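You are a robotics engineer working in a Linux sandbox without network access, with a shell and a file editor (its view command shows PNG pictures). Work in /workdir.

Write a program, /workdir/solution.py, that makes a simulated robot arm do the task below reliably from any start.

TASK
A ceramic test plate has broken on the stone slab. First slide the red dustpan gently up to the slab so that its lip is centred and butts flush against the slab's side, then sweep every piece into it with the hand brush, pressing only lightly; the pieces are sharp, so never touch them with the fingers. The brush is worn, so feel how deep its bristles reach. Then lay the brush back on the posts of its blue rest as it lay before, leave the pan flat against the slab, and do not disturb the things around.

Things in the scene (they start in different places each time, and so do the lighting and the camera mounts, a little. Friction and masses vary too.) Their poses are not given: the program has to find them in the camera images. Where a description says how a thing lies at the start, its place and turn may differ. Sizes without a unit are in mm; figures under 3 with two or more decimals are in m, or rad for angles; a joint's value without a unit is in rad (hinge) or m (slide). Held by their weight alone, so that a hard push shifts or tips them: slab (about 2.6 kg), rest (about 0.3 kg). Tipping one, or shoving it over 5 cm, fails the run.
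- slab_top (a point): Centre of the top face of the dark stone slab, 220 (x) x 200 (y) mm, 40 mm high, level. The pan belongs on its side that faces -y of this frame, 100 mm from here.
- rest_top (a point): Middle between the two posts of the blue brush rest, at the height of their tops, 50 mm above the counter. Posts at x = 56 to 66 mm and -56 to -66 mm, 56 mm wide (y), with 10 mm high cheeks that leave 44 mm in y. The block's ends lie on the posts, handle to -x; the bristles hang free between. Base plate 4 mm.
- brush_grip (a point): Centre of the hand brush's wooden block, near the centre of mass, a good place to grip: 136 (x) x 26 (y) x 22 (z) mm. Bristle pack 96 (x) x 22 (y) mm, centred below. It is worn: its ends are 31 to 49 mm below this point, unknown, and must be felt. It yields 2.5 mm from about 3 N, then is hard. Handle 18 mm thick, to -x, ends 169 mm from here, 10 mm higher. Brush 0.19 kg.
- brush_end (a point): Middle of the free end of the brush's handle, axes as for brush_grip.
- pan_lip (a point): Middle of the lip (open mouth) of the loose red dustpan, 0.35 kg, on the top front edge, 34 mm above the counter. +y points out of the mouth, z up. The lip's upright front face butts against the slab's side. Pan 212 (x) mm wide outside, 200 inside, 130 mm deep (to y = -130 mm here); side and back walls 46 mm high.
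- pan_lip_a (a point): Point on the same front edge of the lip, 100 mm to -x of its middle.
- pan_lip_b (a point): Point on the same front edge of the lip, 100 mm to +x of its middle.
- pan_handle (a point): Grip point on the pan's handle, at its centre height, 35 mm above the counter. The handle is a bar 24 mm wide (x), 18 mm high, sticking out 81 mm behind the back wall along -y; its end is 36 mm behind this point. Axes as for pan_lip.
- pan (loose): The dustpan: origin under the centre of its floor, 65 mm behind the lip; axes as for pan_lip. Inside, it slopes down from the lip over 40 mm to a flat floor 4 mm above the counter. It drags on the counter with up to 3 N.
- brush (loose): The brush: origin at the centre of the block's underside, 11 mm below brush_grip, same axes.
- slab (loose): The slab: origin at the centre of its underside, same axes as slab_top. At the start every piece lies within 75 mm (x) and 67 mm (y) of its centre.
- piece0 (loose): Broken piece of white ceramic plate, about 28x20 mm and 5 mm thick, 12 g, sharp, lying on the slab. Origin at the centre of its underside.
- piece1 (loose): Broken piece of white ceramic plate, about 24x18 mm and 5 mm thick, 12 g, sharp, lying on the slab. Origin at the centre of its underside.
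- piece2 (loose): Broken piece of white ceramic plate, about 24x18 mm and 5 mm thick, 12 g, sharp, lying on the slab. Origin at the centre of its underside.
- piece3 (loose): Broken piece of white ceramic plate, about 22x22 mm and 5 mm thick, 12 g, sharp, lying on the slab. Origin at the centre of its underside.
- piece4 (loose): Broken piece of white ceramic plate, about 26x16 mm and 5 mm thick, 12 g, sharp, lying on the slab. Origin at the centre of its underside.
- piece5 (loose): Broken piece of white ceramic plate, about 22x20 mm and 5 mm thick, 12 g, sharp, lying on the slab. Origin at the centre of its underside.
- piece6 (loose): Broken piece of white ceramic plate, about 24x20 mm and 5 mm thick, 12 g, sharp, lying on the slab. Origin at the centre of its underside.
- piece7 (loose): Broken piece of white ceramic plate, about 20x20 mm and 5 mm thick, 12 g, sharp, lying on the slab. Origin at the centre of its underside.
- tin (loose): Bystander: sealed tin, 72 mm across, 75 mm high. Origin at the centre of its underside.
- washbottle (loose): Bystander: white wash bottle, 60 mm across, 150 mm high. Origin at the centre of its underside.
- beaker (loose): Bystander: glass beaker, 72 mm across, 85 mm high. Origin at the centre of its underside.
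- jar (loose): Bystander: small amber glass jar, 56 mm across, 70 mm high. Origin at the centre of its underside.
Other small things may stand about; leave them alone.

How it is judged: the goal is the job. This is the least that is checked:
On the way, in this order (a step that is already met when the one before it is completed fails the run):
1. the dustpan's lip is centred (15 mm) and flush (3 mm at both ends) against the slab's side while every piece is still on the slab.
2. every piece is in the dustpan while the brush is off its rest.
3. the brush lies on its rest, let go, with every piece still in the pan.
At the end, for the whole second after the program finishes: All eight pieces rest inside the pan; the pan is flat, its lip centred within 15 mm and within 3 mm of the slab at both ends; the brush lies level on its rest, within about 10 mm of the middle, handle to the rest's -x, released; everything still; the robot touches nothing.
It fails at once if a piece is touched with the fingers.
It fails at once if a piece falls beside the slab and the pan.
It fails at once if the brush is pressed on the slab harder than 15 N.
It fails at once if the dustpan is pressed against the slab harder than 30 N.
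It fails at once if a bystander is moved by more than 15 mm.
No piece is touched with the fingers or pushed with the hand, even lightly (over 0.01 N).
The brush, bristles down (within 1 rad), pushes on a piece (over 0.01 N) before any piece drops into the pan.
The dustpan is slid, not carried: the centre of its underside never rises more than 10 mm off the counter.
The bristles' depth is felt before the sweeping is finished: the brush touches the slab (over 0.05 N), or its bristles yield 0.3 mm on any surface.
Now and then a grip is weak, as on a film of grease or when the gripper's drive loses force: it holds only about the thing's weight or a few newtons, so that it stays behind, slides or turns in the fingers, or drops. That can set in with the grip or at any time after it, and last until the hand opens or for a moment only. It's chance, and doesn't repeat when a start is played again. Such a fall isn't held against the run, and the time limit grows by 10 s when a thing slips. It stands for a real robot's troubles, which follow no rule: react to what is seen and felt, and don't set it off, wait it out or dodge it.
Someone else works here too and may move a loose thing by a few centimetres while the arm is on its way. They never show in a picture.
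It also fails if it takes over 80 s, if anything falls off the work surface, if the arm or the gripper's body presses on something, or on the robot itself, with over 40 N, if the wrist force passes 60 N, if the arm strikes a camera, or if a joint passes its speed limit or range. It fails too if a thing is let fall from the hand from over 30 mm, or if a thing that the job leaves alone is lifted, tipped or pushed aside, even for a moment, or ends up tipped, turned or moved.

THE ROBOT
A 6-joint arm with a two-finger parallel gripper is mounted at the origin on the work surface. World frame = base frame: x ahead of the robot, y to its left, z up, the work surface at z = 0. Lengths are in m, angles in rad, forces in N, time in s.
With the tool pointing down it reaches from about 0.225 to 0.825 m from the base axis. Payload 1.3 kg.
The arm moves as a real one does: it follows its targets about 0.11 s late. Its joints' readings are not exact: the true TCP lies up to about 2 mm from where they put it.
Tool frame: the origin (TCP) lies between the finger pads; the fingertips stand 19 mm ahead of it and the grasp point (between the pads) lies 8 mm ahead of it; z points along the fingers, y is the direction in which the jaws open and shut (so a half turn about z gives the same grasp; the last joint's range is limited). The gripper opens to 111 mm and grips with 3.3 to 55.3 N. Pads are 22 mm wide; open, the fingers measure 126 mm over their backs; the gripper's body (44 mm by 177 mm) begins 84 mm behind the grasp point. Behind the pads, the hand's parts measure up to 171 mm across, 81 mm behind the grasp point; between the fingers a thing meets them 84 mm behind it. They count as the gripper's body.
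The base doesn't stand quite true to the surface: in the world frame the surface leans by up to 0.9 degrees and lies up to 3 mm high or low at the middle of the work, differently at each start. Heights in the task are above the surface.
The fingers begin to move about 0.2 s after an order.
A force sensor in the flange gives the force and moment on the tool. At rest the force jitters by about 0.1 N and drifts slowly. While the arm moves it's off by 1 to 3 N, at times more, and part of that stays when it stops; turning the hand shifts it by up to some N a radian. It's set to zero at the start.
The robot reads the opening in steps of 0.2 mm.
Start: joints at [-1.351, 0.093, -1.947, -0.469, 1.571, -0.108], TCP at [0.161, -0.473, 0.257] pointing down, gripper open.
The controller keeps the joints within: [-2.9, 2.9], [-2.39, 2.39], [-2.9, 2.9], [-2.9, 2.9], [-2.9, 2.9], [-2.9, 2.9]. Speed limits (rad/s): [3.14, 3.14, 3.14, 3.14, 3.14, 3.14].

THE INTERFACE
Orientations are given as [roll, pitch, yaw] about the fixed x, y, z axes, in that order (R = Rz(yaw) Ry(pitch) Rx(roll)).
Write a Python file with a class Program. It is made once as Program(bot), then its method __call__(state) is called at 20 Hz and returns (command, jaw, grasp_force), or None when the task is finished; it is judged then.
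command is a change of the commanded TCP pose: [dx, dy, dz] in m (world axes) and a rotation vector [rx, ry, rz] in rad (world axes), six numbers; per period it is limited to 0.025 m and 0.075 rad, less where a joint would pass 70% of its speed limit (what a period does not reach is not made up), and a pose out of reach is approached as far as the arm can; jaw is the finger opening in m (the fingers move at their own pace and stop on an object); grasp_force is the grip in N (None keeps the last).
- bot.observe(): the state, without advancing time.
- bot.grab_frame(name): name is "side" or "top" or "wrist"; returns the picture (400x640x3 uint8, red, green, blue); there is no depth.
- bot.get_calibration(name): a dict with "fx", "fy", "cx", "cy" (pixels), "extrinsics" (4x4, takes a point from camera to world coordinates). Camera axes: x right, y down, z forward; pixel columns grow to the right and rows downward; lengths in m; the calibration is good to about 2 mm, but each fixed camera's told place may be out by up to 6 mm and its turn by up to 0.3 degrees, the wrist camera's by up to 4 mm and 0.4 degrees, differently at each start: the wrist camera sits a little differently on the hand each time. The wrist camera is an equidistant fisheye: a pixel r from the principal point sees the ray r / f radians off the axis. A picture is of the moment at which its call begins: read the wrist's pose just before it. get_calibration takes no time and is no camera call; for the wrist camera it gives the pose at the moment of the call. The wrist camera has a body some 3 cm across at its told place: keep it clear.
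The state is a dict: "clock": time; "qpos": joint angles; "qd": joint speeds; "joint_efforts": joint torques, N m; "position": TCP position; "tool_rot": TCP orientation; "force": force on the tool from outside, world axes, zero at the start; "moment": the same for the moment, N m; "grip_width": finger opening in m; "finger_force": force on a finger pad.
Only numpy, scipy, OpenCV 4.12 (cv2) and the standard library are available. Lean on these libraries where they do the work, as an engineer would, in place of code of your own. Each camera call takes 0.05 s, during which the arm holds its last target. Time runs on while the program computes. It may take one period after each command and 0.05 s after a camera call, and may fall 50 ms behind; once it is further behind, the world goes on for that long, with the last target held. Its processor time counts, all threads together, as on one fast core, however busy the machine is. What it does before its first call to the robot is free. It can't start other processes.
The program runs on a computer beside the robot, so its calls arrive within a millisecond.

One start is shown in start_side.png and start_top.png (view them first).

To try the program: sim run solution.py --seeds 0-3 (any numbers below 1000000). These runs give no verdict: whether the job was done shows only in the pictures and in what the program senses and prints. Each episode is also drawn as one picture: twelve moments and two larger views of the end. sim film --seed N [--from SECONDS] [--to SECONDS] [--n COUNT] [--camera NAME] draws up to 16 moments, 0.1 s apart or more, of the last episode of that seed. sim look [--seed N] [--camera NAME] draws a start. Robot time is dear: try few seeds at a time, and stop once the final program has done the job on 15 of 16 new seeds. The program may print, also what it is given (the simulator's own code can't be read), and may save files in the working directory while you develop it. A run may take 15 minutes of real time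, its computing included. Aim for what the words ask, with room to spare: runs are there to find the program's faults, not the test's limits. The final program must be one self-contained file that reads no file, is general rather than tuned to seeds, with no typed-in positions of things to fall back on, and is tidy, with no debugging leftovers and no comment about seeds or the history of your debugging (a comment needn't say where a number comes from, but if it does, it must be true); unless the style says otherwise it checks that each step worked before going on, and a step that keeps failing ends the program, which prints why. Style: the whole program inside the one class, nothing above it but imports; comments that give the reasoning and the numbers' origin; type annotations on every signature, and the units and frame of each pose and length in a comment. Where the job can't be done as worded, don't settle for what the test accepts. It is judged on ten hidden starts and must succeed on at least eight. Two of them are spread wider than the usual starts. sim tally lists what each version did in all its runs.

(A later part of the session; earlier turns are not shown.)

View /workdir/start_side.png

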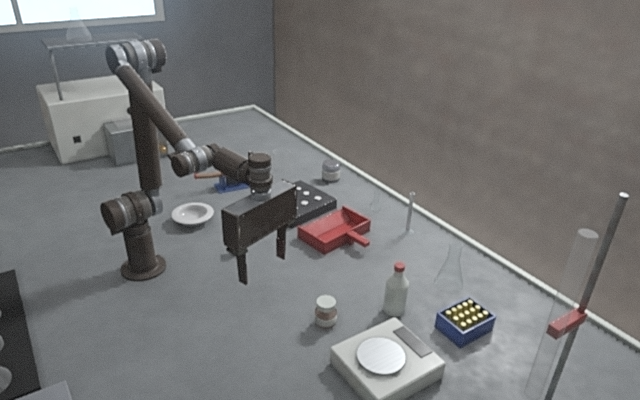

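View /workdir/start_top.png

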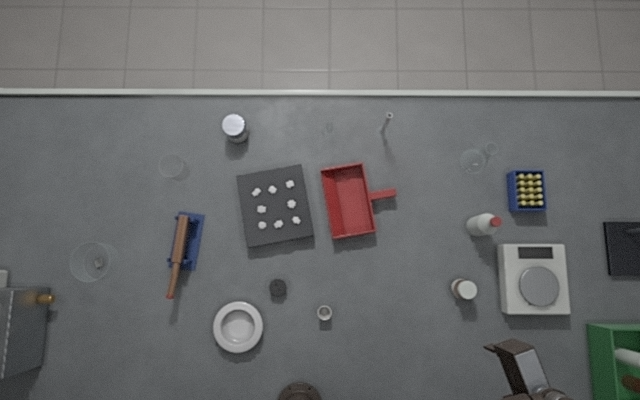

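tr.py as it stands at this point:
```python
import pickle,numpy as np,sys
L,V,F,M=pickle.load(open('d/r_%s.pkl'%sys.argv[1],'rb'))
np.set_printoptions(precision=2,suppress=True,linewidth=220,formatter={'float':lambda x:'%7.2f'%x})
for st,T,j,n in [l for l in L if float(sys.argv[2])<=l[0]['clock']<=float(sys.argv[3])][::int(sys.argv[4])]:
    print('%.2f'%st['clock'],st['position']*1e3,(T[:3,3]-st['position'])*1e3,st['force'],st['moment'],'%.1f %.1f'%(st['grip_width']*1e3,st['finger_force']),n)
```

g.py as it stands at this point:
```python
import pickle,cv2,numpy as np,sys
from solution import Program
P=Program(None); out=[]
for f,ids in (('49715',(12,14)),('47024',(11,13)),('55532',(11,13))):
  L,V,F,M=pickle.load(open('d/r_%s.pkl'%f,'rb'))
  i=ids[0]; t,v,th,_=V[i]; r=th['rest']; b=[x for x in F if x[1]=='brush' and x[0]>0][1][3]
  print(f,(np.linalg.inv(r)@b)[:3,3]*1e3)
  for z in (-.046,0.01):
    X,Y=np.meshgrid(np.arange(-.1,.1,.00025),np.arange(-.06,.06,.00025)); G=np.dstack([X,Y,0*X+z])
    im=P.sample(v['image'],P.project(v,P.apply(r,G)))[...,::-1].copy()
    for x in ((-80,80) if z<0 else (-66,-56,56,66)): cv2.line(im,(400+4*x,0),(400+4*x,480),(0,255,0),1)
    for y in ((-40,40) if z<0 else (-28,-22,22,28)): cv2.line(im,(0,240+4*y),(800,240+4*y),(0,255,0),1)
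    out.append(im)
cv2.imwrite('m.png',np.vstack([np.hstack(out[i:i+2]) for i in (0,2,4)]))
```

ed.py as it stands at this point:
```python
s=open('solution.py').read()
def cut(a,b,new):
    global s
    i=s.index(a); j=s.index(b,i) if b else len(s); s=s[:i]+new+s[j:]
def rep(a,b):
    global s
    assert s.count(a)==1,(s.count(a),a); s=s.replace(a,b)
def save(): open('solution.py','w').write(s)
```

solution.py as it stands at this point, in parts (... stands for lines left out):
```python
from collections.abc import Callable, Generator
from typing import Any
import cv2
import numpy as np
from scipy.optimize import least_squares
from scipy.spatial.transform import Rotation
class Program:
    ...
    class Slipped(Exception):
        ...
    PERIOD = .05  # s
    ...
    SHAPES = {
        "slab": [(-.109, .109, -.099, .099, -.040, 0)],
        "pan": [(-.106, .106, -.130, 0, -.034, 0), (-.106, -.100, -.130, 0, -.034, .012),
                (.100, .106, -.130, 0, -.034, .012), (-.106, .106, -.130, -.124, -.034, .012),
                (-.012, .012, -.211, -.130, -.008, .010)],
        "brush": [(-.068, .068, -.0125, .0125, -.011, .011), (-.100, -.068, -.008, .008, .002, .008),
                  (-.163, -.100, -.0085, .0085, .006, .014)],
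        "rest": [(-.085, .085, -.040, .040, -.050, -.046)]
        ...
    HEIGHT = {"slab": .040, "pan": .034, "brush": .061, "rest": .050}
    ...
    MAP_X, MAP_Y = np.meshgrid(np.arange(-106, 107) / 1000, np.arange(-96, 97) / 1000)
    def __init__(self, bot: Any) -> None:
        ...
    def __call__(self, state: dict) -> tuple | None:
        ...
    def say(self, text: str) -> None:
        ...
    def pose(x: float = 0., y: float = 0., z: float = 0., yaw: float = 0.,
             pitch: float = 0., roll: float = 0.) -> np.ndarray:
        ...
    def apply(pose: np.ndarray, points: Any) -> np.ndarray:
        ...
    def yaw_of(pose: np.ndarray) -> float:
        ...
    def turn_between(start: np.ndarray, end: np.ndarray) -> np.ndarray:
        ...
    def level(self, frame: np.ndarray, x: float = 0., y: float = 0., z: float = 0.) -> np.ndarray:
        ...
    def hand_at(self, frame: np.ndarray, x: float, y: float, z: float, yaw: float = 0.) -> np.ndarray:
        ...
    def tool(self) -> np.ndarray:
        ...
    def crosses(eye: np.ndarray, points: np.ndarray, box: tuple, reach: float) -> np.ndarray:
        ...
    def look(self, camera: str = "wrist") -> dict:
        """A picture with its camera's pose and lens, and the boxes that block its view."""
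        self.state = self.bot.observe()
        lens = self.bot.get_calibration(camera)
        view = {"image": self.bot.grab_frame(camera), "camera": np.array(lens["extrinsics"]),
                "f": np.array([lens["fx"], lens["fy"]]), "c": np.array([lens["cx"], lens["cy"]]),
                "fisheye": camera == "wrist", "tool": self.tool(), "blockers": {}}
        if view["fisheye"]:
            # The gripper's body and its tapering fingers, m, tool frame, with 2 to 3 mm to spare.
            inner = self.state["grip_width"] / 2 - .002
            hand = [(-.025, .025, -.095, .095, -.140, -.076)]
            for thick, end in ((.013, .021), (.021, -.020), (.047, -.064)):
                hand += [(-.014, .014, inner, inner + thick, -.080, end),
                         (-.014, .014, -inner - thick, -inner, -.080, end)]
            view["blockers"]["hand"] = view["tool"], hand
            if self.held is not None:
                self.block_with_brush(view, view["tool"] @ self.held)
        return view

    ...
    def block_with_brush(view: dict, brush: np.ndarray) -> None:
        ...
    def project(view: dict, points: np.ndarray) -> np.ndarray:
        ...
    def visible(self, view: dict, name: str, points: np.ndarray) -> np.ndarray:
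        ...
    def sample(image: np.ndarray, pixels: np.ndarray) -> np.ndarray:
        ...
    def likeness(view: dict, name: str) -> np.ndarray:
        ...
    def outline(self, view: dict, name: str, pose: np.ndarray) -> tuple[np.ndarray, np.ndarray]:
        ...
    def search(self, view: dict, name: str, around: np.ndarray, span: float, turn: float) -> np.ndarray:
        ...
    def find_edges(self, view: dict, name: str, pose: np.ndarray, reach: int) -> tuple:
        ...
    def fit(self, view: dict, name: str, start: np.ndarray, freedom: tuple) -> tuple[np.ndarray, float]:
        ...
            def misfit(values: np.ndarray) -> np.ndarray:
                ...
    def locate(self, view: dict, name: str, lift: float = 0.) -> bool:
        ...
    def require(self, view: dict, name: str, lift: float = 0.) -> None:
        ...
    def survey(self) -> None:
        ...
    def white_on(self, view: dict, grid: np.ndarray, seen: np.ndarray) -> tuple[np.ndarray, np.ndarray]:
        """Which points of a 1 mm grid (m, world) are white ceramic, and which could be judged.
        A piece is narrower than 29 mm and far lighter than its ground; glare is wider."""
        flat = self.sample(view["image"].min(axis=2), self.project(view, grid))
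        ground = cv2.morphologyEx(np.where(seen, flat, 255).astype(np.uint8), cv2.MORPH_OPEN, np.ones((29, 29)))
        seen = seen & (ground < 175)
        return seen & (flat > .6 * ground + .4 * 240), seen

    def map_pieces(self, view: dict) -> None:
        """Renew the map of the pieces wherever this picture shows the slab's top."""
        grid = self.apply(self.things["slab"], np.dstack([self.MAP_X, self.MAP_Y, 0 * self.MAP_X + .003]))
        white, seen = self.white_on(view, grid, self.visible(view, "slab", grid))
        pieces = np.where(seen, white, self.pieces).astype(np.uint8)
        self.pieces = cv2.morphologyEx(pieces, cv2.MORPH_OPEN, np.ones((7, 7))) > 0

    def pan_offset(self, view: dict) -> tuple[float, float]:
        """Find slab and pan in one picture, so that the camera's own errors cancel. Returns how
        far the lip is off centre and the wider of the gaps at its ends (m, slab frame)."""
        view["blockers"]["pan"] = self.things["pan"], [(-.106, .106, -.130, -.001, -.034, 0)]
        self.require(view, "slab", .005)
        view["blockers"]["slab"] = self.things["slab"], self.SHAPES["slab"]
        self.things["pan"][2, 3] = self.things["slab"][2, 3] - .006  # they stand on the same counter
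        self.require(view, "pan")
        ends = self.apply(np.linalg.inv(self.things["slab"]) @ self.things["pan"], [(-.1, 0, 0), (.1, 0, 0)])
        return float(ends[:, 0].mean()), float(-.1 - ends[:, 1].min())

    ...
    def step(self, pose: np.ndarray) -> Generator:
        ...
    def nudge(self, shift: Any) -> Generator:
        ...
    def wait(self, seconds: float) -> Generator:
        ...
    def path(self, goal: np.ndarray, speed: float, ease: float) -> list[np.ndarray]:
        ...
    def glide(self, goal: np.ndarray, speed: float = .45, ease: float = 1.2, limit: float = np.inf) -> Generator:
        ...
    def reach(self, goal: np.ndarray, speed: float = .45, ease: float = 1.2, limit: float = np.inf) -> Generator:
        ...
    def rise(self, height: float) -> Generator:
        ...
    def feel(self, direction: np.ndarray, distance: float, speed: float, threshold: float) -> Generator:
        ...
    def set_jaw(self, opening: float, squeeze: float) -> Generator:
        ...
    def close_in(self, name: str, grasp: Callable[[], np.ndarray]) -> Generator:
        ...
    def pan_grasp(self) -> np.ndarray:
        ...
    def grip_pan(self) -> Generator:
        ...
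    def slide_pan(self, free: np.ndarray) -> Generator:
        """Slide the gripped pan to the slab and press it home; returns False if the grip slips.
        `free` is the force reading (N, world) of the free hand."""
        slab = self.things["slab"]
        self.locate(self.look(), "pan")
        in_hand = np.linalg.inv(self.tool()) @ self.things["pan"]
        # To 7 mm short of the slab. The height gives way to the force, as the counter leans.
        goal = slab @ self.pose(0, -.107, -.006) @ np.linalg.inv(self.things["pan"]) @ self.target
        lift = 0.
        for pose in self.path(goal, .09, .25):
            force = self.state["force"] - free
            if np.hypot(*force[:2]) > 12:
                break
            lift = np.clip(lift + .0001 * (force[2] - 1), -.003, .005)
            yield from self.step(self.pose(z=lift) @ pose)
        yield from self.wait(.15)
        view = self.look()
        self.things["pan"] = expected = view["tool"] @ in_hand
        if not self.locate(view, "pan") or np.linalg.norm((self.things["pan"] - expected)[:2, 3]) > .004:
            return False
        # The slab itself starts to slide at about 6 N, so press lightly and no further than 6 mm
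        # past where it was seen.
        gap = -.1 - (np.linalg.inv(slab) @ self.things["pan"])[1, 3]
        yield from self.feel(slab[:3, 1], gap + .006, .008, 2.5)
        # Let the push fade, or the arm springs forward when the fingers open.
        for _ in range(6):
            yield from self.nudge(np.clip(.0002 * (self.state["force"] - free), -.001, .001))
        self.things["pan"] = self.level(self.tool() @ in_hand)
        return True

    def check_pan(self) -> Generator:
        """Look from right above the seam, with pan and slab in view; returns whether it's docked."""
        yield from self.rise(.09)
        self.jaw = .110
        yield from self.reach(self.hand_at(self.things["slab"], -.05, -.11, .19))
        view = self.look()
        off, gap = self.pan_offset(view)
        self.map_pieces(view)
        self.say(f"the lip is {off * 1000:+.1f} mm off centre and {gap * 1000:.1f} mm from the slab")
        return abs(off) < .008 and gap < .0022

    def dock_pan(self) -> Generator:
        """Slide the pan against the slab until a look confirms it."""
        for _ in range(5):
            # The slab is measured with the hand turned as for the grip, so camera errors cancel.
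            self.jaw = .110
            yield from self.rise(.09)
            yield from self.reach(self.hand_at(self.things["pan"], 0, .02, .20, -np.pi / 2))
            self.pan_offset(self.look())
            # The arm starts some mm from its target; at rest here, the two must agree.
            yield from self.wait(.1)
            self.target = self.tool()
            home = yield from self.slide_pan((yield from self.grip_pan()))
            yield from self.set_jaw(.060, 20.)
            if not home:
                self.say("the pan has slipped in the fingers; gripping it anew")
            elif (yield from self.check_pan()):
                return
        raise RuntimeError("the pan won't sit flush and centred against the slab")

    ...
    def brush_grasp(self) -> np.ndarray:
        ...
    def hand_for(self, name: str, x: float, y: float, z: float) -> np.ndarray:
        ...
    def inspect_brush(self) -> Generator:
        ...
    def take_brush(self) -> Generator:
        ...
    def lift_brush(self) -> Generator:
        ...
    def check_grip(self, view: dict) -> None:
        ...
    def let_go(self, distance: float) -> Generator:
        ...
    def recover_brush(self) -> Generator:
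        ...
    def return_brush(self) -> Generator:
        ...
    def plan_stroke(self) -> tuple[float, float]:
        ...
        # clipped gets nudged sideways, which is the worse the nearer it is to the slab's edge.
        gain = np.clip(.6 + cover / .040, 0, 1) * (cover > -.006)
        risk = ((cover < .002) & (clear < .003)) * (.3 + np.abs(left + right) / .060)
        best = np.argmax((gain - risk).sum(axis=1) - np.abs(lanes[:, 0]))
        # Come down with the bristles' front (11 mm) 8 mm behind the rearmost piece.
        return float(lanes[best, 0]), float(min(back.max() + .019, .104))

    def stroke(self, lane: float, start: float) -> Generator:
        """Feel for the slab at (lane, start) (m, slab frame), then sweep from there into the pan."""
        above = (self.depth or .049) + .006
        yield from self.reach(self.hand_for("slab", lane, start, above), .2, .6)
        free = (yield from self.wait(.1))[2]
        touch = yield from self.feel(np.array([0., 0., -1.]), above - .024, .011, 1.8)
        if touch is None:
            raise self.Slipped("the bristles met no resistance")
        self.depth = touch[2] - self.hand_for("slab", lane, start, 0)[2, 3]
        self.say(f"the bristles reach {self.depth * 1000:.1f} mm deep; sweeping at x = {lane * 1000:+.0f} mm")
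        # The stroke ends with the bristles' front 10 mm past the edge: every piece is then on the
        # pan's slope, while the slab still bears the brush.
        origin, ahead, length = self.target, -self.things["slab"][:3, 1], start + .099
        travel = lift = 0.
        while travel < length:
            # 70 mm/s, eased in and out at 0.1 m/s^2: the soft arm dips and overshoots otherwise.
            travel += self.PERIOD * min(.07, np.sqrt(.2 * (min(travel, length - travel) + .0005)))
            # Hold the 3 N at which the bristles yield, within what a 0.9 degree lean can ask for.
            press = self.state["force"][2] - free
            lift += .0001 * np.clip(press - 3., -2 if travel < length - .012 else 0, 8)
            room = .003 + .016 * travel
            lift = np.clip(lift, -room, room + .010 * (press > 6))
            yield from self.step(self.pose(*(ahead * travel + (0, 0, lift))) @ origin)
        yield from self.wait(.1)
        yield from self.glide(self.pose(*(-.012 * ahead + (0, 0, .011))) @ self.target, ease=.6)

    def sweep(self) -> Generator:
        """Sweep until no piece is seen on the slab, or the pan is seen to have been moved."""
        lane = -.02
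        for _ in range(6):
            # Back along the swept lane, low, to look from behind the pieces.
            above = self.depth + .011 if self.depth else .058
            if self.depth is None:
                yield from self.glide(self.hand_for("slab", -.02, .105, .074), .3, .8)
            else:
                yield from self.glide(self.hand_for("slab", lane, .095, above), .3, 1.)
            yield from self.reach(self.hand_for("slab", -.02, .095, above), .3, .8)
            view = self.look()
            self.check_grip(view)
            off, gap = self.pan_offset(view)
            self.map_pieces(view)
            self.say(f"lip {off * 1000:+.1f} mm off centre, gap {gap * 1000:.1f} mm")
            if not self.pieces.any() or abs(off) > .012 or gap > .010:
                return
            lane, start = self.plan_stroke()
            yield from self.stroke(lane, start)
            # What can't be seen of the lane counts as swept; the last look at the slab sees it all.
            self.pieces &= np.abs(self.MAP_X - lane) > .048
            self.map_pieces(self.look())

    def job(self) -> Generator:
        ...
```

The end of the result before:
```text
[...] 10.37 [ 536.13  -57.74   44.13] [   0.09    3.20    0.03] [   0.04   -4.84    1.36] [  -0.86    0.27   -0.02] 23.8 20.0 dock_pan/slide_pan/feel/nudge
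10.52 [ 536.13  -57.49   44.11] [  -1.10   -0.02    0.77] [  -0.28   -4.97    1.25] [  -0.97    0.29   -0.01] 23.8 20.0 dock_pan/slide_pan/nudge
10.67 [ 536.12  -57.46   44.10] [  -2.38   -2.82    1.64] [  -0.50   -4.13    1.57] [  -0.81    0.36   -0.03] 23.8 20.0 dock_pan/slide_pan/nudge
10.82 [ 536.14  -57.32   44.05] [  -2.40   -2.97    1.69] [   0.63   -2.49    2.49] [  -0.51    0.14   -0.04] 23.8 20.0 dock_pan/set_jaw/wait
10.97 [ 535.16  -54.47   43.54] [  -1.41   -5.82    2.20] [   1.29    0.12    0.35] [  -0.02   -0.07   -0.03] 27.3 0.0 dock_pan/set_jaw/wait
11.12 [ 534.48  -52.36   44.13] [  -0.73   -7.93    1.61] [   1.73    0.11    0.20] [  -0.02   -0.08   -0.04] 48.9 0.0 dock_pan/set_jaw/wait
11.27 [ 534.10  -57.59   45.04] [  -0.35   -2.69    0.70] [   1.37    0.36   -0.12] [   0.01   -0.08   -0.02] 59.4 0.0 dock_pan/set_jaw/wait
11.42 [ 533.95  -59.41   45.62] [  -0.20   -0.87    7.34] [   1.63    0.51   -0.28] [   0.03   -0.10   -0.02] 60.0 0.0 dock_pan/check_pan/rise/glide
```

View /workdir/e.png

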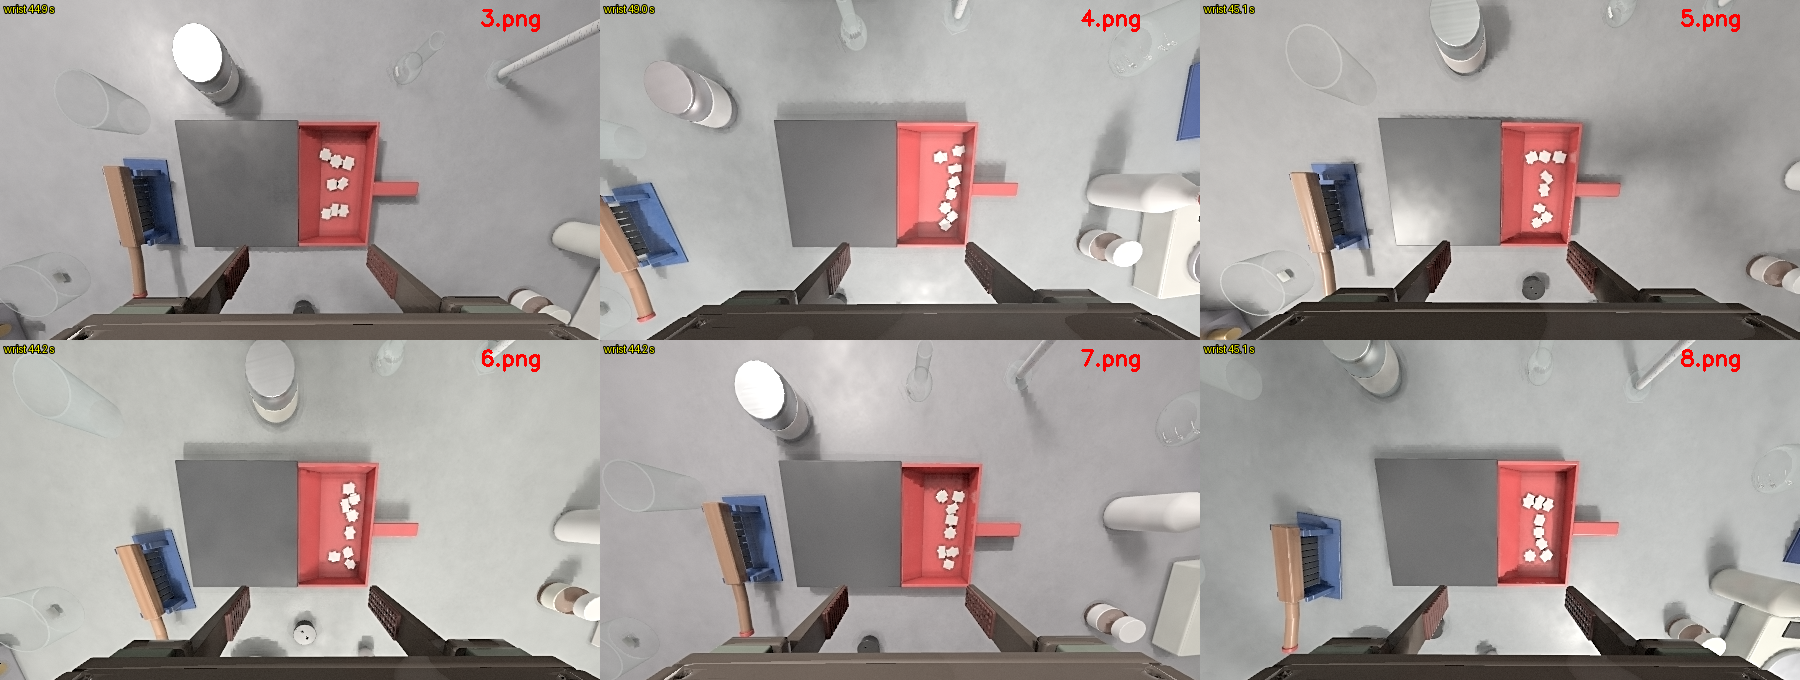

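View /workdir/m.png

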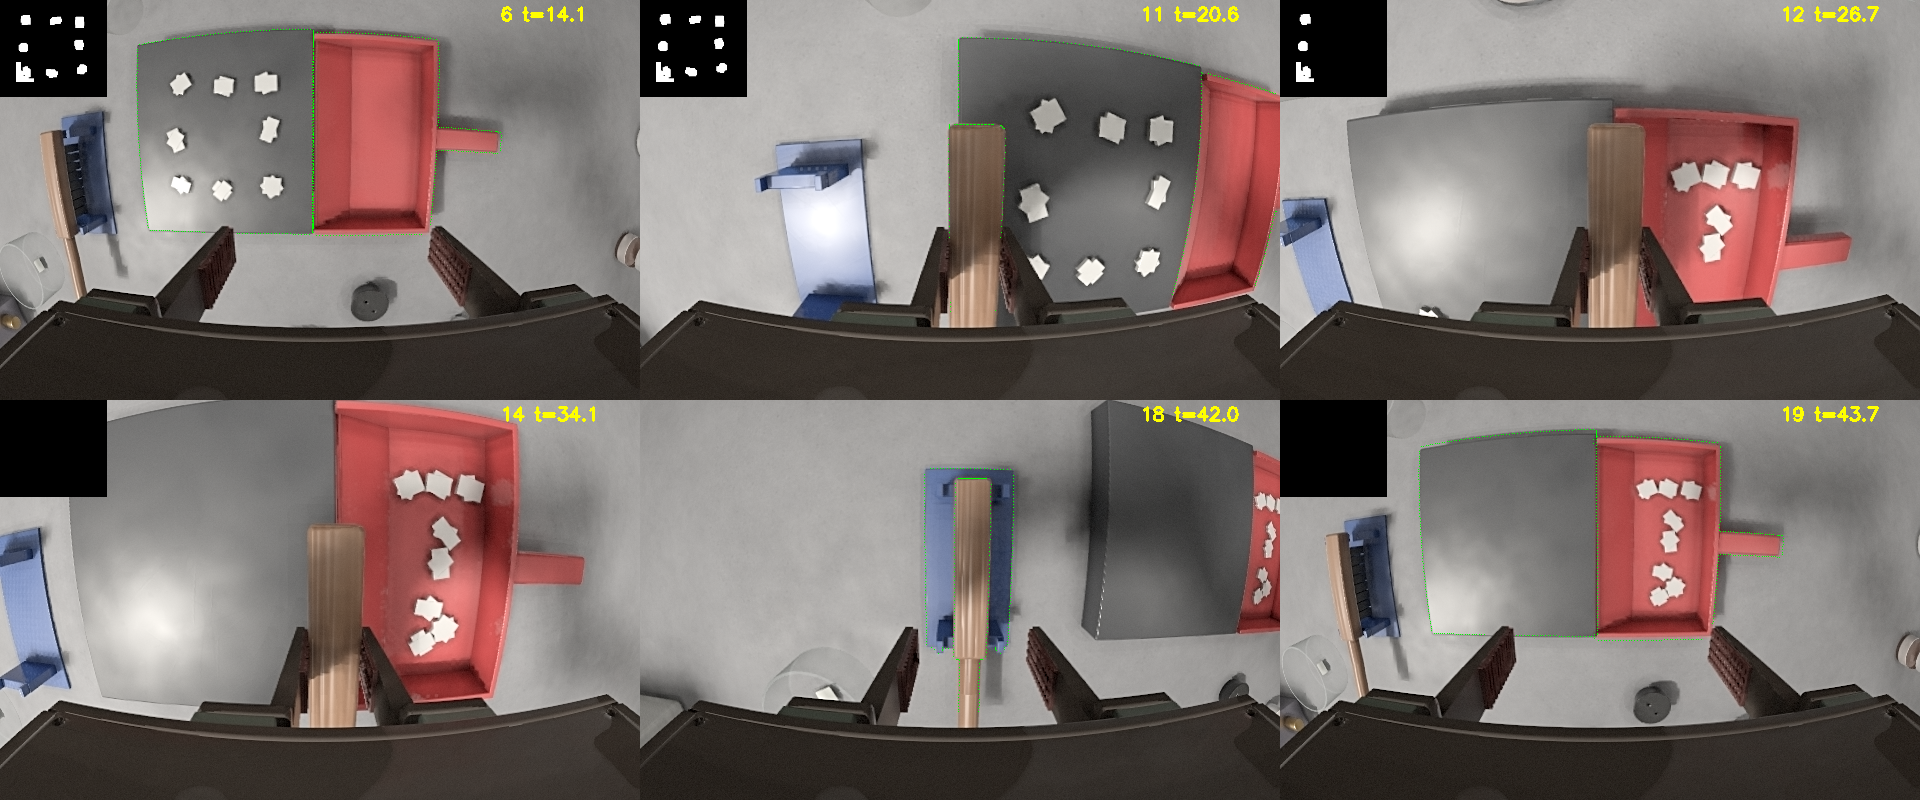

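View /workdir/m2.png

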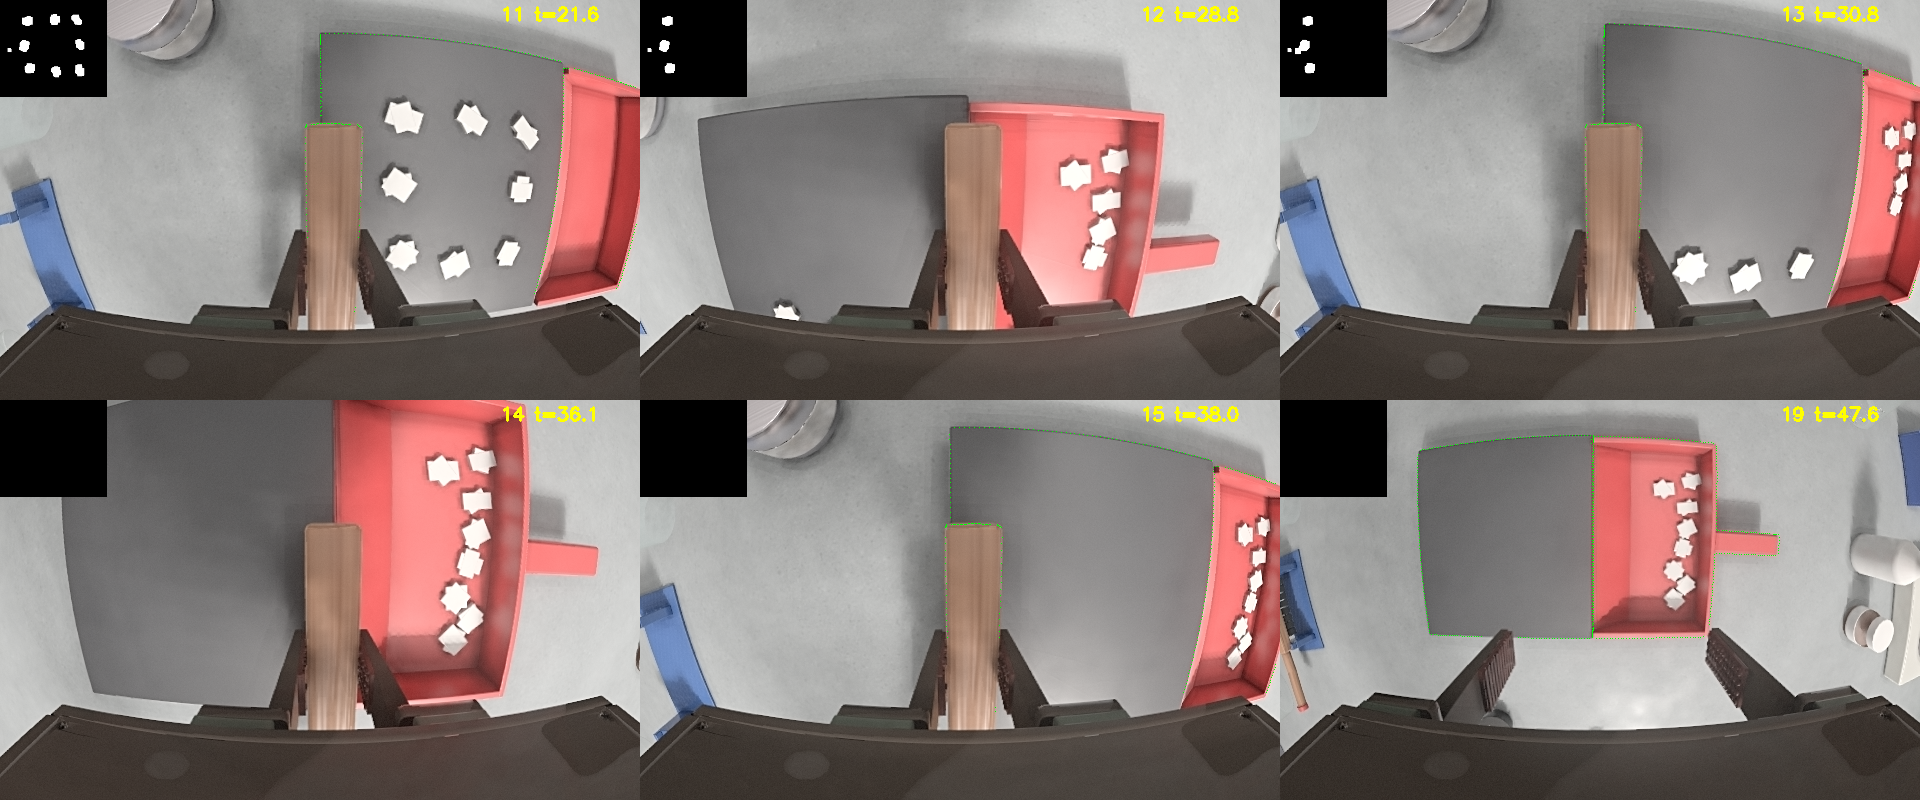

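```bash
cd /workdir; python3 tr.py 55083 29.9 34.2 2 | cut -c1-125; cat > g.py <<'E'
import pickle,cv2,numpy as np,sys,glob
from solution import Program
P=Program(None); np.set_printoptions(precision=1,suppress=True)
L,V,F,M=pickle.load(open('d/r_59806.pkl','rb')); out=[]
for i,m,slab in M[:4]:
    v=V[i][1]; grid=P.apply(slab,np.dstack([P.MAP_X,P.MAP_Y,0*P.MAP_X+.003])); vis=P.visible(v,'slab',grid); w,s=P.white_on(v,grid,vis)
    out.append(np.vstack([P.sample(v['image'],P.project(v,grid)),np.dstack([vis*120,s*120+w*135,m*255]).astype(np.uint8)]))
cv2.imwrite('m.png',cv2.resize(np.hstack(out),None,fx=2,fy=2))
for f in sorted(glob.glob('d/r_*')):
    L,V,F,M=pickle.load(open(f,'rb'))
    for i,m,slab in M:
        t,v,th,held=V[i]
        if held is not None: continue
        o=[]
        for ls,lp in ((.005,0),(.002,.005),(0,.005)):
            P.things={k:x.copy() for k,x in th.items()}; v=dict(v); v['blockers']={'hand':v['blockers']['hand']}
            v["blockers"]["pan"] = P.things["pan"], [(-.106, .106, -.130, -.001, -.034, 0)]
            P.locate(v,'slab',ls); v["blockers"]["slab"] = P.things["slab"], P.SHAPES["slab"]
            P.things["pan"][2, 3] = P.things["slab"][2, 3] - .006; P.locate(v,'pan',lp)
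            e=P.apply(np.linalg.inv(P.things["slab"]) @ P.things["pan"], [(-.1, 0, 0), (.1, 0, 0)])
            o.append((np.array([e[:,0].mean(),*(-.1-e[:,1]),P.things['slab'][2,3],P.things['pan'][2,3]])*1e3))
        print(f,i,*o)
E
python3 g.py
```

View /workdir/m.png

```text
29.92 [ 530.66  307.69  100.87] [  -0.19   -0.59   -4.90] [  -2.12   -2.52   -1.81] [  -0.14    0.12    0.12] 25.9 45.0 sweep
30.02 [ 531.10  307.42  100.98] [  -0.62   -0.33   -6.11] [  -2.20   -2.78   -1.55] [  -0.16    0.14    0.13] 25.9 45.0 sweep
30.12 [ 531.20  307.17   99.16] [  -0.72   -0.07   -5.38] [  -1.68   -2.11   -1.91] [  -0.15    0.12    0.10] 25.9 45.0 sweep
30.22 [ 530.81  306.77   96.40] [  -0.34    0.33   -3.73] [  -1.97   -2.44   -1.78] [  -0.16    0.11    0.11] 25.9 45.0 sweep
30.32 [ 531.21  307.02   95.25] [  -0.73    0.08   -3.68] [  -2.09   -2.61   -0.72] [  -0.15    0.11    0.12] 25.9 45.0 sweep
30.42 [ 531.71  307.55   94.60] [  -1.23   -0.45   -2.36] [  -2.24   -2.89    1.83] [  -0.20    0.25    0.11] 25.9 45.0 sweep
30.52 [ 531.76  307.63   93.90] [  -1.39   -1.74   -1.45] [  -1.85   -2.34    1.92] [  -0.10    0.19    0.10] 25.9 45.0 sweep
30.62 [ 531.64  307.44   93.78] [  -1.46   -3.61   -1.03] [  -0.89   -1.65    2.58] [   0.05    0.03    0.10] 25.9 45.0 sweep
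30.72 [ 531.12  305.78   92.83] [  -1.22   -4.92    0.32] [  -1.00   -1.18    3.14] [   0.11    0.05    0.10] 25.9 45.0 sweep
30.82 [ 530.96  304.23   92.49] [  -1.42   -7.26    1.61] [  -1.78   -0.59    7.13] [   0.32    0.15    0.10] 25.9 45.0 sweep
30.92 [ 530.57  300.79   92.44] [  -1.48   -8.65    2.70] [  -1.55   -0.66    5.82] [   0.30   -0.01    0.11] 25.9 45.0 sweep
31.02 [ 529.82  295.66   92.43] [  -1.27   -9.31    3.54] [  -0.99   -1.11    5.08] [   0.24   -0.02    0.10] 25.9 45.0 sweep
31.12 [ 528.72  289.27   92.41] [  -0.78   -9.66    3.27] [  -1.95   -1.39    3.63] [   0.14   -0.03    0.11] 25.9 45.0 sweep
31.22 [ 527.65  281.96   92.61] [  -0.36   -9.32    3.17] [  -1.94   -2.23    2.47] [   0.09    0.01    0.12] 25.9 45.0 sweep
31.32 [ 527.01  274.82   93.24] [  -0.36   -9.15    2.66] [  -1.16   -1.83    2.32] [   0.07    0.00    0.10] 25.9 45.0 sweep
31.42 [ 526.43  267.71   93.95] [  -0.42   -9.01    2.03] [  -1.55   -1.03    1.36] [   0.07    0.01    0.10] 25.9 45.0 sweep
31.52 [ 525.87  260.75   94.54] [  -0.51   -9.02    1.50] [  -1.75   -1.98    1.68] [   0.04    0.03    0.11] 25.9 45.0 sweep
31.62 [ 525.04  253.46   94.46] [  -0.32   -8.70    1.37] [  -2.04   -2.27   -0.38] [  -0.04    0.02    0.12] 25.9 45.0 sweep
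31.72 [ 524.33  246.48   94.38] [  -0.25   -8.69    1.10] [  -1.66   -2.10   -0.47] [  -0.04    0.02    0.13] 25.9 45.0 sweep
31.82 [ 523.81  239.56   94.31] [  -0.37   -8.75    0.82] [  -1.62   -2.05   -0.59] [  -0.08    0.05    0.11] 25.9 45.0 sweep
31.92 [ 523.30  232.68   94.23] [  -0.51   -8.84    0.53] [  -1.70   -2.21   -0.85] [  -0.06    0.07    0.12] 25.9 45.0 sweep
32.02 [ 522.73  225.98   94.10] [  -0.58   -9.10    0.30] [  -1.65   -1.74   -0.70] [  -0.08    0.07    0.12] 25.9 45.0 sweep
32.12 [ 522.24  219.15   94.02] [  -0.74   -9.24   -0.02] [  -2.05   -1.83   -1.68] [  -0.10    0.08    0.13] 25.9 45.0 sweep
32.22 [ 521.74  212.34   93.88] [  -0.88   -9.40   -0.29] [  -1.22   -1.58   -1.02] [  -0.05    0.07    0.10] 25.9 45.0 sweep
32.32 [ 521.27  205.60   93.80] [  -1.05   -9.63   -0.59] [  -1.30   -1.48   -0.79] [  -0.06    0.10    0.11] 25.9 45.0 sweep
32.42 [ 520.81  198.79   93.69] [  -1.23   -9.79   -0.84] [  -1.97   -2.16   -0.55] [  -0.04    0.09    0.11] 25.9 45.0 sweep
32.52 [ 520.31  191.99   93.57] [  -1.38   -9.97   -0.90] [  -1.94   -1.93    0.24] [  -0.01    0.08    0.09] 25.9 45.0 sweep
32.62 [ 519.75  185.09   93.45] [  -1.46  -10.03   -0.89] [  -1.44   -1.68    0.52] [   0.01    0.11    0.13] 25.9 45.0 sweep
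32.72 [ 519.16  178.17   93.37] [  -1.51  -10.08   -0.99] [  -2.08   -1.74   -0.14] [   0.02    0.11    0.10] 25.9 45.0 sweep
32.82 [ 518.53  171.26   93.25] [  -1.53  -10.15   -1.01] [  -1.27   -1.68    0.63] [   0.08    0.11    0.10] 25.9 45.0 sweep
32.92 [ 517.96  164.37   93.15] [  -1.60  -10.23   -0.95] [  -1.28   -1.75    0.92] [   0.06    0.08    0.08] 25.9 45.0 sweep
33.02 [ 517.19  157.29   92.91] [  -1.48  -10.12   -0.60] [  -1.68   -1.26    1.44] [   0.07    0.09    0.10] 25.9 45.0 sweep
33.12 [ 516.43  150.09   92.73] [  -1.33   -9.55   -0.38] [  -1.47   -1.86    1.39] [   0.07    0.07    0.10] 25.9 45.0 sweep
33.22 [ 515.76  143.13   92.66] [  -1.17   -8.17   -0.24] [  -1.49   -1.71    1.35] [   0.05    0.07    0.11] 25.9 45.0 sweep
33.32 [ 515.14  136.92   92.60] [  -0.97   -6.50   -0.07] [  -1.35   -1.54    1.39] [   0.04    0.07    0.10] 25.9 45.0 sweep
33.42 [ 514.60  131.87   92.60] [  -0.76   -4.93    0.04] [  -2.37   -2.51    1.50] [   0.04    0.08    0.11] 25.9 45.0 sweep
33.52 [ 514.17  127.92   92.59] [  -0.54   -3.36    0.12] [  -1.97   -1.88    1.40] [   0.03    0.07    0.10] 25.9 45.0 sweep
33.62 [ 513.85  125.04   92.63] [  -0.29   -1.25    0.11] [  -1.78   -1.92    1.18] [   0.02    0.09    0.11] 25.9 45.0 sweep
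33.72 [ 513.67  123.39   92.60] [  -0.10    0.59    0.32] [  -1.53   -2.11    1.36] [   0.02    0.08    0.11] 25.9 45.0 sweep
33.82 [ 513.60  123.18   92.62] [   0.26    3.90    3.15] [  -1.31   -2.06    0.57] [   0.00    0.02    0.10] 25.9 45.0 sweep
33.92 [ 512.79  122.46   92.72] [   1.57    9.99    7.99] [  -1.38   -2.75   -1.53] [  -0.15    0.01    0.10] 25.9 45.0 sweep
34.02 [ 510.60  122.95   93.89] [   4.04   12.60    9.67] [  -2.20   -2.62   -1.74] [  -0.15    0.16    0.11] 25.9 45.0 sweep
34.12 [ 513.22  126.75   99.68] [   1.45    9.13    4.07] [  -2.03   -2.32   -1.10] [  -0.20    0.05    0.13] 25.9 45.0 sweep
d/r_40746.pkl 6 [-0.3 -0.7 -1.4 41.1 35.1] [-0.2 -0.6 -1.1 41.1 33.9] [-0.2 -0.6 -1.1 41.  33.9]
d/r_40746.pkl 19 [-0.  -0.5 -1.7 41.1 35.1] [ 0.  -0.3 -1.4 41.1 33.9] [ 0.1 -0.1 -1.3 39.4 33.9]
d/r_47024.pkl 6 [-2.9  0.9 -0.3 40.8 34.8] [-3.   1.2 -0.1 40.8 33. ] [-3.1  1.  -0.2 41.4 33. ]
d/r_47024.pkl 19 [-3.3 -0.  -0.4 41.2 35.2] [-3.2  0.1 -0.1 41.1 32.9] [-3.3  0.4  0.1 39.6 33. ]
d/r_49715.pkl 7 [-1.5 -0.4 -1.2 40.8 34.8] [-1.5 -0.3 -1.  40.8 34.4] [-1.4  0.3 -0.6 39.1 34.3]
d/r_49715.pkl 19 [-1.3  0.5  0.2 39.7 33.8] [-1.2 -0.1 -0.4 39.8 35.6] [-1.3 -0.7 -0.7 41.6 35.5]
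d/r_55083.pkl 6 [-1.9 -0.  -0.8 41.6 35.6] [-2.   0.3 -0.3 41.6 32.5] [-2.1  0.5 -0.  40.2 32.5]
d/r_55083.pkl 19 [-5.9 -3.8 -3.8 45.4 39.4] [-5.4 -1.6 -0.7 45.3 32. ] [-1.6 -0.6 -1.  40.6 32.6]
d/r_55532.pkl 6 [ 0.2 -1.8 -1.6 42.9 36.9] [-0.1 -0.9 -1.  43.  33.9] [ 0.1 -0.4 -0.6 41.7 34. ]
d/r_55532.pkl 19 [ 0.  -2.3 -1.8 43.1 37.1] [-0.2 -1.1 -0.6 43.1 33.6] [-0.2 -0.7 -0.1 40.9 34.1]
d/r_59806.pkl 6 [-0.4  0.5 -1.5 40.2 34.2] [-0.4  0.5 -1.4 40.2 34.1] [-0.4  0.3 -1.6 41.1 34.1]
d/r_59806.pkl 19 [-0.3 -1.  -2.1 41.3 35.3] [-0.2 -1.1 -1.7 41.3 33.8] [-0.4 -0.9 -0.9 39.5 33.9]
d/r_68599.pkl 6 [-1.1 -0.5 -2.2 46.6 40.6] [-0.9 -0.1 -1.2 46.6 38.2] [-0.9 -0.1 -1.2 46.6 38.2]
d/r_68599.pkl 19 [-1.2 -0.2 -2.  46.7 40.7] [-1.1  0.1 -1.3 46.7 38.3] [-1.   0.4 -1.  44.8 38.3]
d/r_71013.pkl 6 [ 2.1 -1.4 -2.1 47.6 41.6] [ 2.1 -0.4 -0.9 47.6 37.9] [ 2.1 -0.2 -0.3 45.4 37.8]
d/r_71013.pkl 26 [ 2.  -1.5 -2.4 48.1 42.1] [ 1.8 -0.4 -1.  48.  38. ] [ 2.2  0.6 -0.4 44.1 37.9]
d/r_74244.pkl 6 [-1.6 -2.5 -3.2 46.3 40.3] [-1.6 -1.2 -1.6 46.3 35.9] [-1.6 -0.6 -0.7 44.  35.7]
d/r_74244.pkl 19 [-1.5 -2.7 -3.5 46.5 40.5] [-1.6 -0.9 -1.7 46.5 35.6] [-1.9 -0.7 -1.1 43.8 35.8]
```

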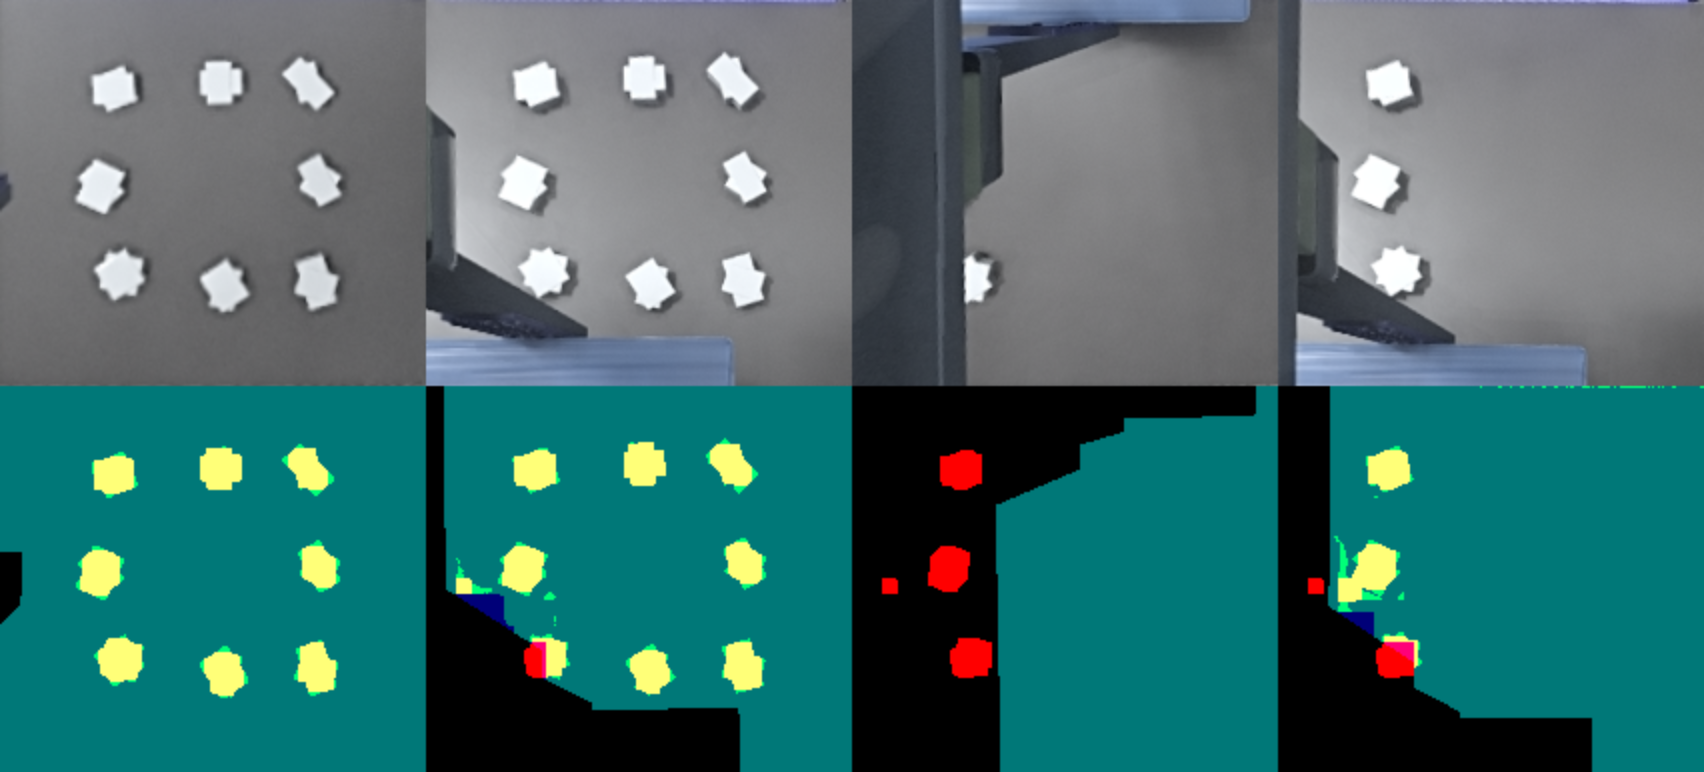

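```bash
cd /workdir; python3 - <<'E'
from ed import *
cut('            for thick, end in ((.013','            view["blockers"]["hand"]','''            for wide, thick, end in ((.014, .013, .021), (.014, .021, -.020), (.022, .060, -.062)):
                hand += [(-wide, wide, inner, inner + thick, -.080, end),
                         (-wide, wide, -inner - thick, -inner, -.080, end)]
''')
rep('''        ground = cv2.morphologyEx(np.where(seen, flat, 255).astype(np.uint8), cv2.MORPH_OPEN, np.ones((29, 29)))
        seen = seen & (ground < 175)''','''        ground = np.where(seen, flat, 255).astype(np.uint8)
        ground = cv2.morphologyEx(ground, cv2.MORPH_CLOSE, np.ones((5, 5)))  # fills the pieces' shadows
        ground = cv2.morphologyEx(ground, cv2.MORPH_OPEN, np.ones((29, 29)))
        seen = seen & (ground < 185)''')
cut('    def pan_offset','        ends = ','''    def pan_offset(self, view: dict, slab_lift: float = 0., pan_lift: float = 0.) -> tuple[float, float]:
        """Find slab and pan in one picture, so that the camera's own errors cancel (the lifts, m,
        as for locate). Returns how far the lip is off centre and the wider of the gaps at its
        ends (m, slab frame)."""
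        view["blockers"]["pan"] = self.things["pan"], [(-.106, .106, -.130, -.001, -.034, 0)]
        self.require(view, "slab", slab_lift)
        view["blockers"]["slab"] = self.things["slab"], self.SHAPES["slab"]
        self.require(view, "pan", pan_lift)
''')
rep('''        off, gap = self.pan_offset(view)
        self.map_pieces(view)
        self.say(f"the lip is''','''        off, gap = self.pan_offset(view, pan_lift=.005)
        self.map_pieces(view)
        self.say(f"the lip is''')
rep("self.pan_offset(self.look())","self.pan_offset(self.look(), .005 if attempt == 0 else 0., .005)")
rep('''        for _ in range(5):
            # The slab is measured''','''        for attempt in range(5):
            # The slab is measured''')
rep("goal = slab @ self.pose(0, -.107, -.006) @ np","goal = slab @ self.pose(0, -.107, (self.things[\"pan\"] - slab)[2, 3]) @ np")
rep("gap < .0022","gap < .002")
cut('        above = (self.depth or .049) + .006','        if touch is None','''        above = self.travel_height()
        yield from self.reach(self.hand_for("slab", lane, start, above), .2, .6)
        free = (yield from self.wait(.1))[2]
        touch = yield from self.feel(np.array([0., 0., -1.]), above - .024, .013, 1.8)
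''')
rep('''        travel = lift = 0.
''','''        travel, lift = 0., .002  # the arm dips by 2 mm or so as its joints start to move
''')
rep('''    def stroke(self''','''    def travel_height(self) -> float:
        """Height of brush_grip over the slab (m) between strokes, with the bristles just clear."""
        return self.depth + .010 if self.depth else .049 + .008

    def stroke(self''')
rep("above = self.depth + .011 if self.depth else .058","above = self.travel_height()")
rep('''            yield from self.reach(self.hand_for("slab", -.02, .095, above), .3, .8)
''','''            if not (yield from self.reach(self.hand_for("slab", -.02, .095, above), .3, .6, 5.)):
                raise self.Slipped("the brush has met the slab too soon")
''')
save()
E
cat > inj.py <<'E'

Logged=Program
class Program(Logged):
    """Dev only: lets the brush slip by easing the jaws at a chosen moment."""
    def __call__(s,st):
        r=super().__call__(st)
        if r is None: return r
        if not hasattr(s,'plan'):
            s.plan=PLAN.get(int(abs(s.V[0][1]['camera'][1,3])*1e6),PLAN.get(0)); s.t0=None; s.n=0
        ph,ticks,dur=s.plan
        if s.t0 is None and s.L[-1][3]==ph:
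            s.n+=1
            if s.n>=ticks: s.t0=st['clock']; print('INJECT',round(s.t0,2),ph,st['position'])
        if s.t0 is not None and st['clock']<s.t0+dur and s.jaw==0: return r[0],(.0275 if 'pan' not in ph else .0255),r[2]
        return r
E
python3 - <<'E'
import pickle,itertools
L=pickle.load(open('d/r_55083.pkl','rb'))[0]
for k,g in itertools.groupby(L,key=lambda l:l[3]):
    g=list(g); print(round(g[0][0]['clock'],1),len(g),k)
E
```

```text
0.0 55 dock_pan/reach/glide
3.3 4 dock_pan/reach/wait
3.5 2 dock_pan/wait
3.6 21 dock_pan/grip_pan/reach/glide
4.7 4 dock_pan/grip_pan/reach/wait
4.9 8 dock_pan/grip_pan/close_in/glide
5.3 15 dock_pan/grip_pan/close_in/reach/glide
6.1 4 dock_pan/grip_pan/close_in/reach/wait
6.3 2 dock_pan/grip_pan/wait
6.4 13 dock_pan/grip_pan/set_jaw/wait
7.1 35 dock_pan/slide_pan
8.9 3 dock_pan/slide_pan/wait
9.0 27 dock_pan/slide_pan/feel/nudge
10.4 6 dock_pan/slide_pan/nudge
10.7 12 dock_pan/set_jaw/wait
11.3 10 dock_pan/check_pan/rise/glide
11.8 42 dock_pan/check_pan/reach/glide
13.9 4 dock_pan/check_pan/reach/wait
14.1 29 take_brush/inspect_brush/reach/glide
15.6 4 take_brush/inspect_brush/reach/wait
15.8 10 take_brush/close_in/glide
16.4 15 take_brush/close_in/reach/glide
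17.1 4 take_brush/close_in/reach/wait
17.3 12 take_brush/set_jaw/wait
18.0 16 take_brush/lift_brush/reach/glide
18.8 4 take_brush/lift_brush/reach/wait
19.0 19 sweep/glide
20.0 8 sweep/reach/glide
20.4 4 sweep/reach/wait
20.6 14 sweep/stroke/reach/glide
21.4 4 sweep/stroke/reach/wait
21.6 2 sweep/stroke/wait
21.7 28 sweep/stroke/feel/nudge
23.1 63 sweep/stroke
26.2 2 sweep/stroke/wait
26.3 8 sweep/stroke/glide
26.7 23 sweep/glide
27.9 12 sweep/reach/glide
28.5 4 sweep/reach/wait
28.7 10 sweep/stroke/reach/glide
29.3 4 sweep/stroke/reach/wait
29.5 2 sweep/stroke/wait
29.6 18 sweep/stroke/feel/nudge
30.5 63 sweep/stroke
33.6 2 sweep/stroke/wait
33.7 8 sweep/stroke/glide
34.1 23 sweep/glide
35.3 8 sweep/reach/glide
35.7 4 sweep/reach/wait
35.9 9 return_brush/lift_brush/reach/glide
36.4 4 return_brush/lift_brush/reach/wait
36.6 19 return_brush/reach/glide
37.6 4 return_brush/reach/wait
37.8 2 return_brush/reach/glide
38.0 4 return_brush/reach/wait
38.2 26 return_brush/reach/glide
39.5 4 return_brush/reach/wait
39.7 8 return_brush/let_go/feel/nudge
40.1 12 return_brush/let_go/set_jaw/wait
40.7 12 return_brush/let_go/glide
41.3 11 return_brush/inspect_brush/reach/glide
41.8 4 return_brush/inspect_brush/reach/wait
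42.0 28 check_pan/reach/glide
43.5 4 check_pan/reach/wait
43.7 1
```

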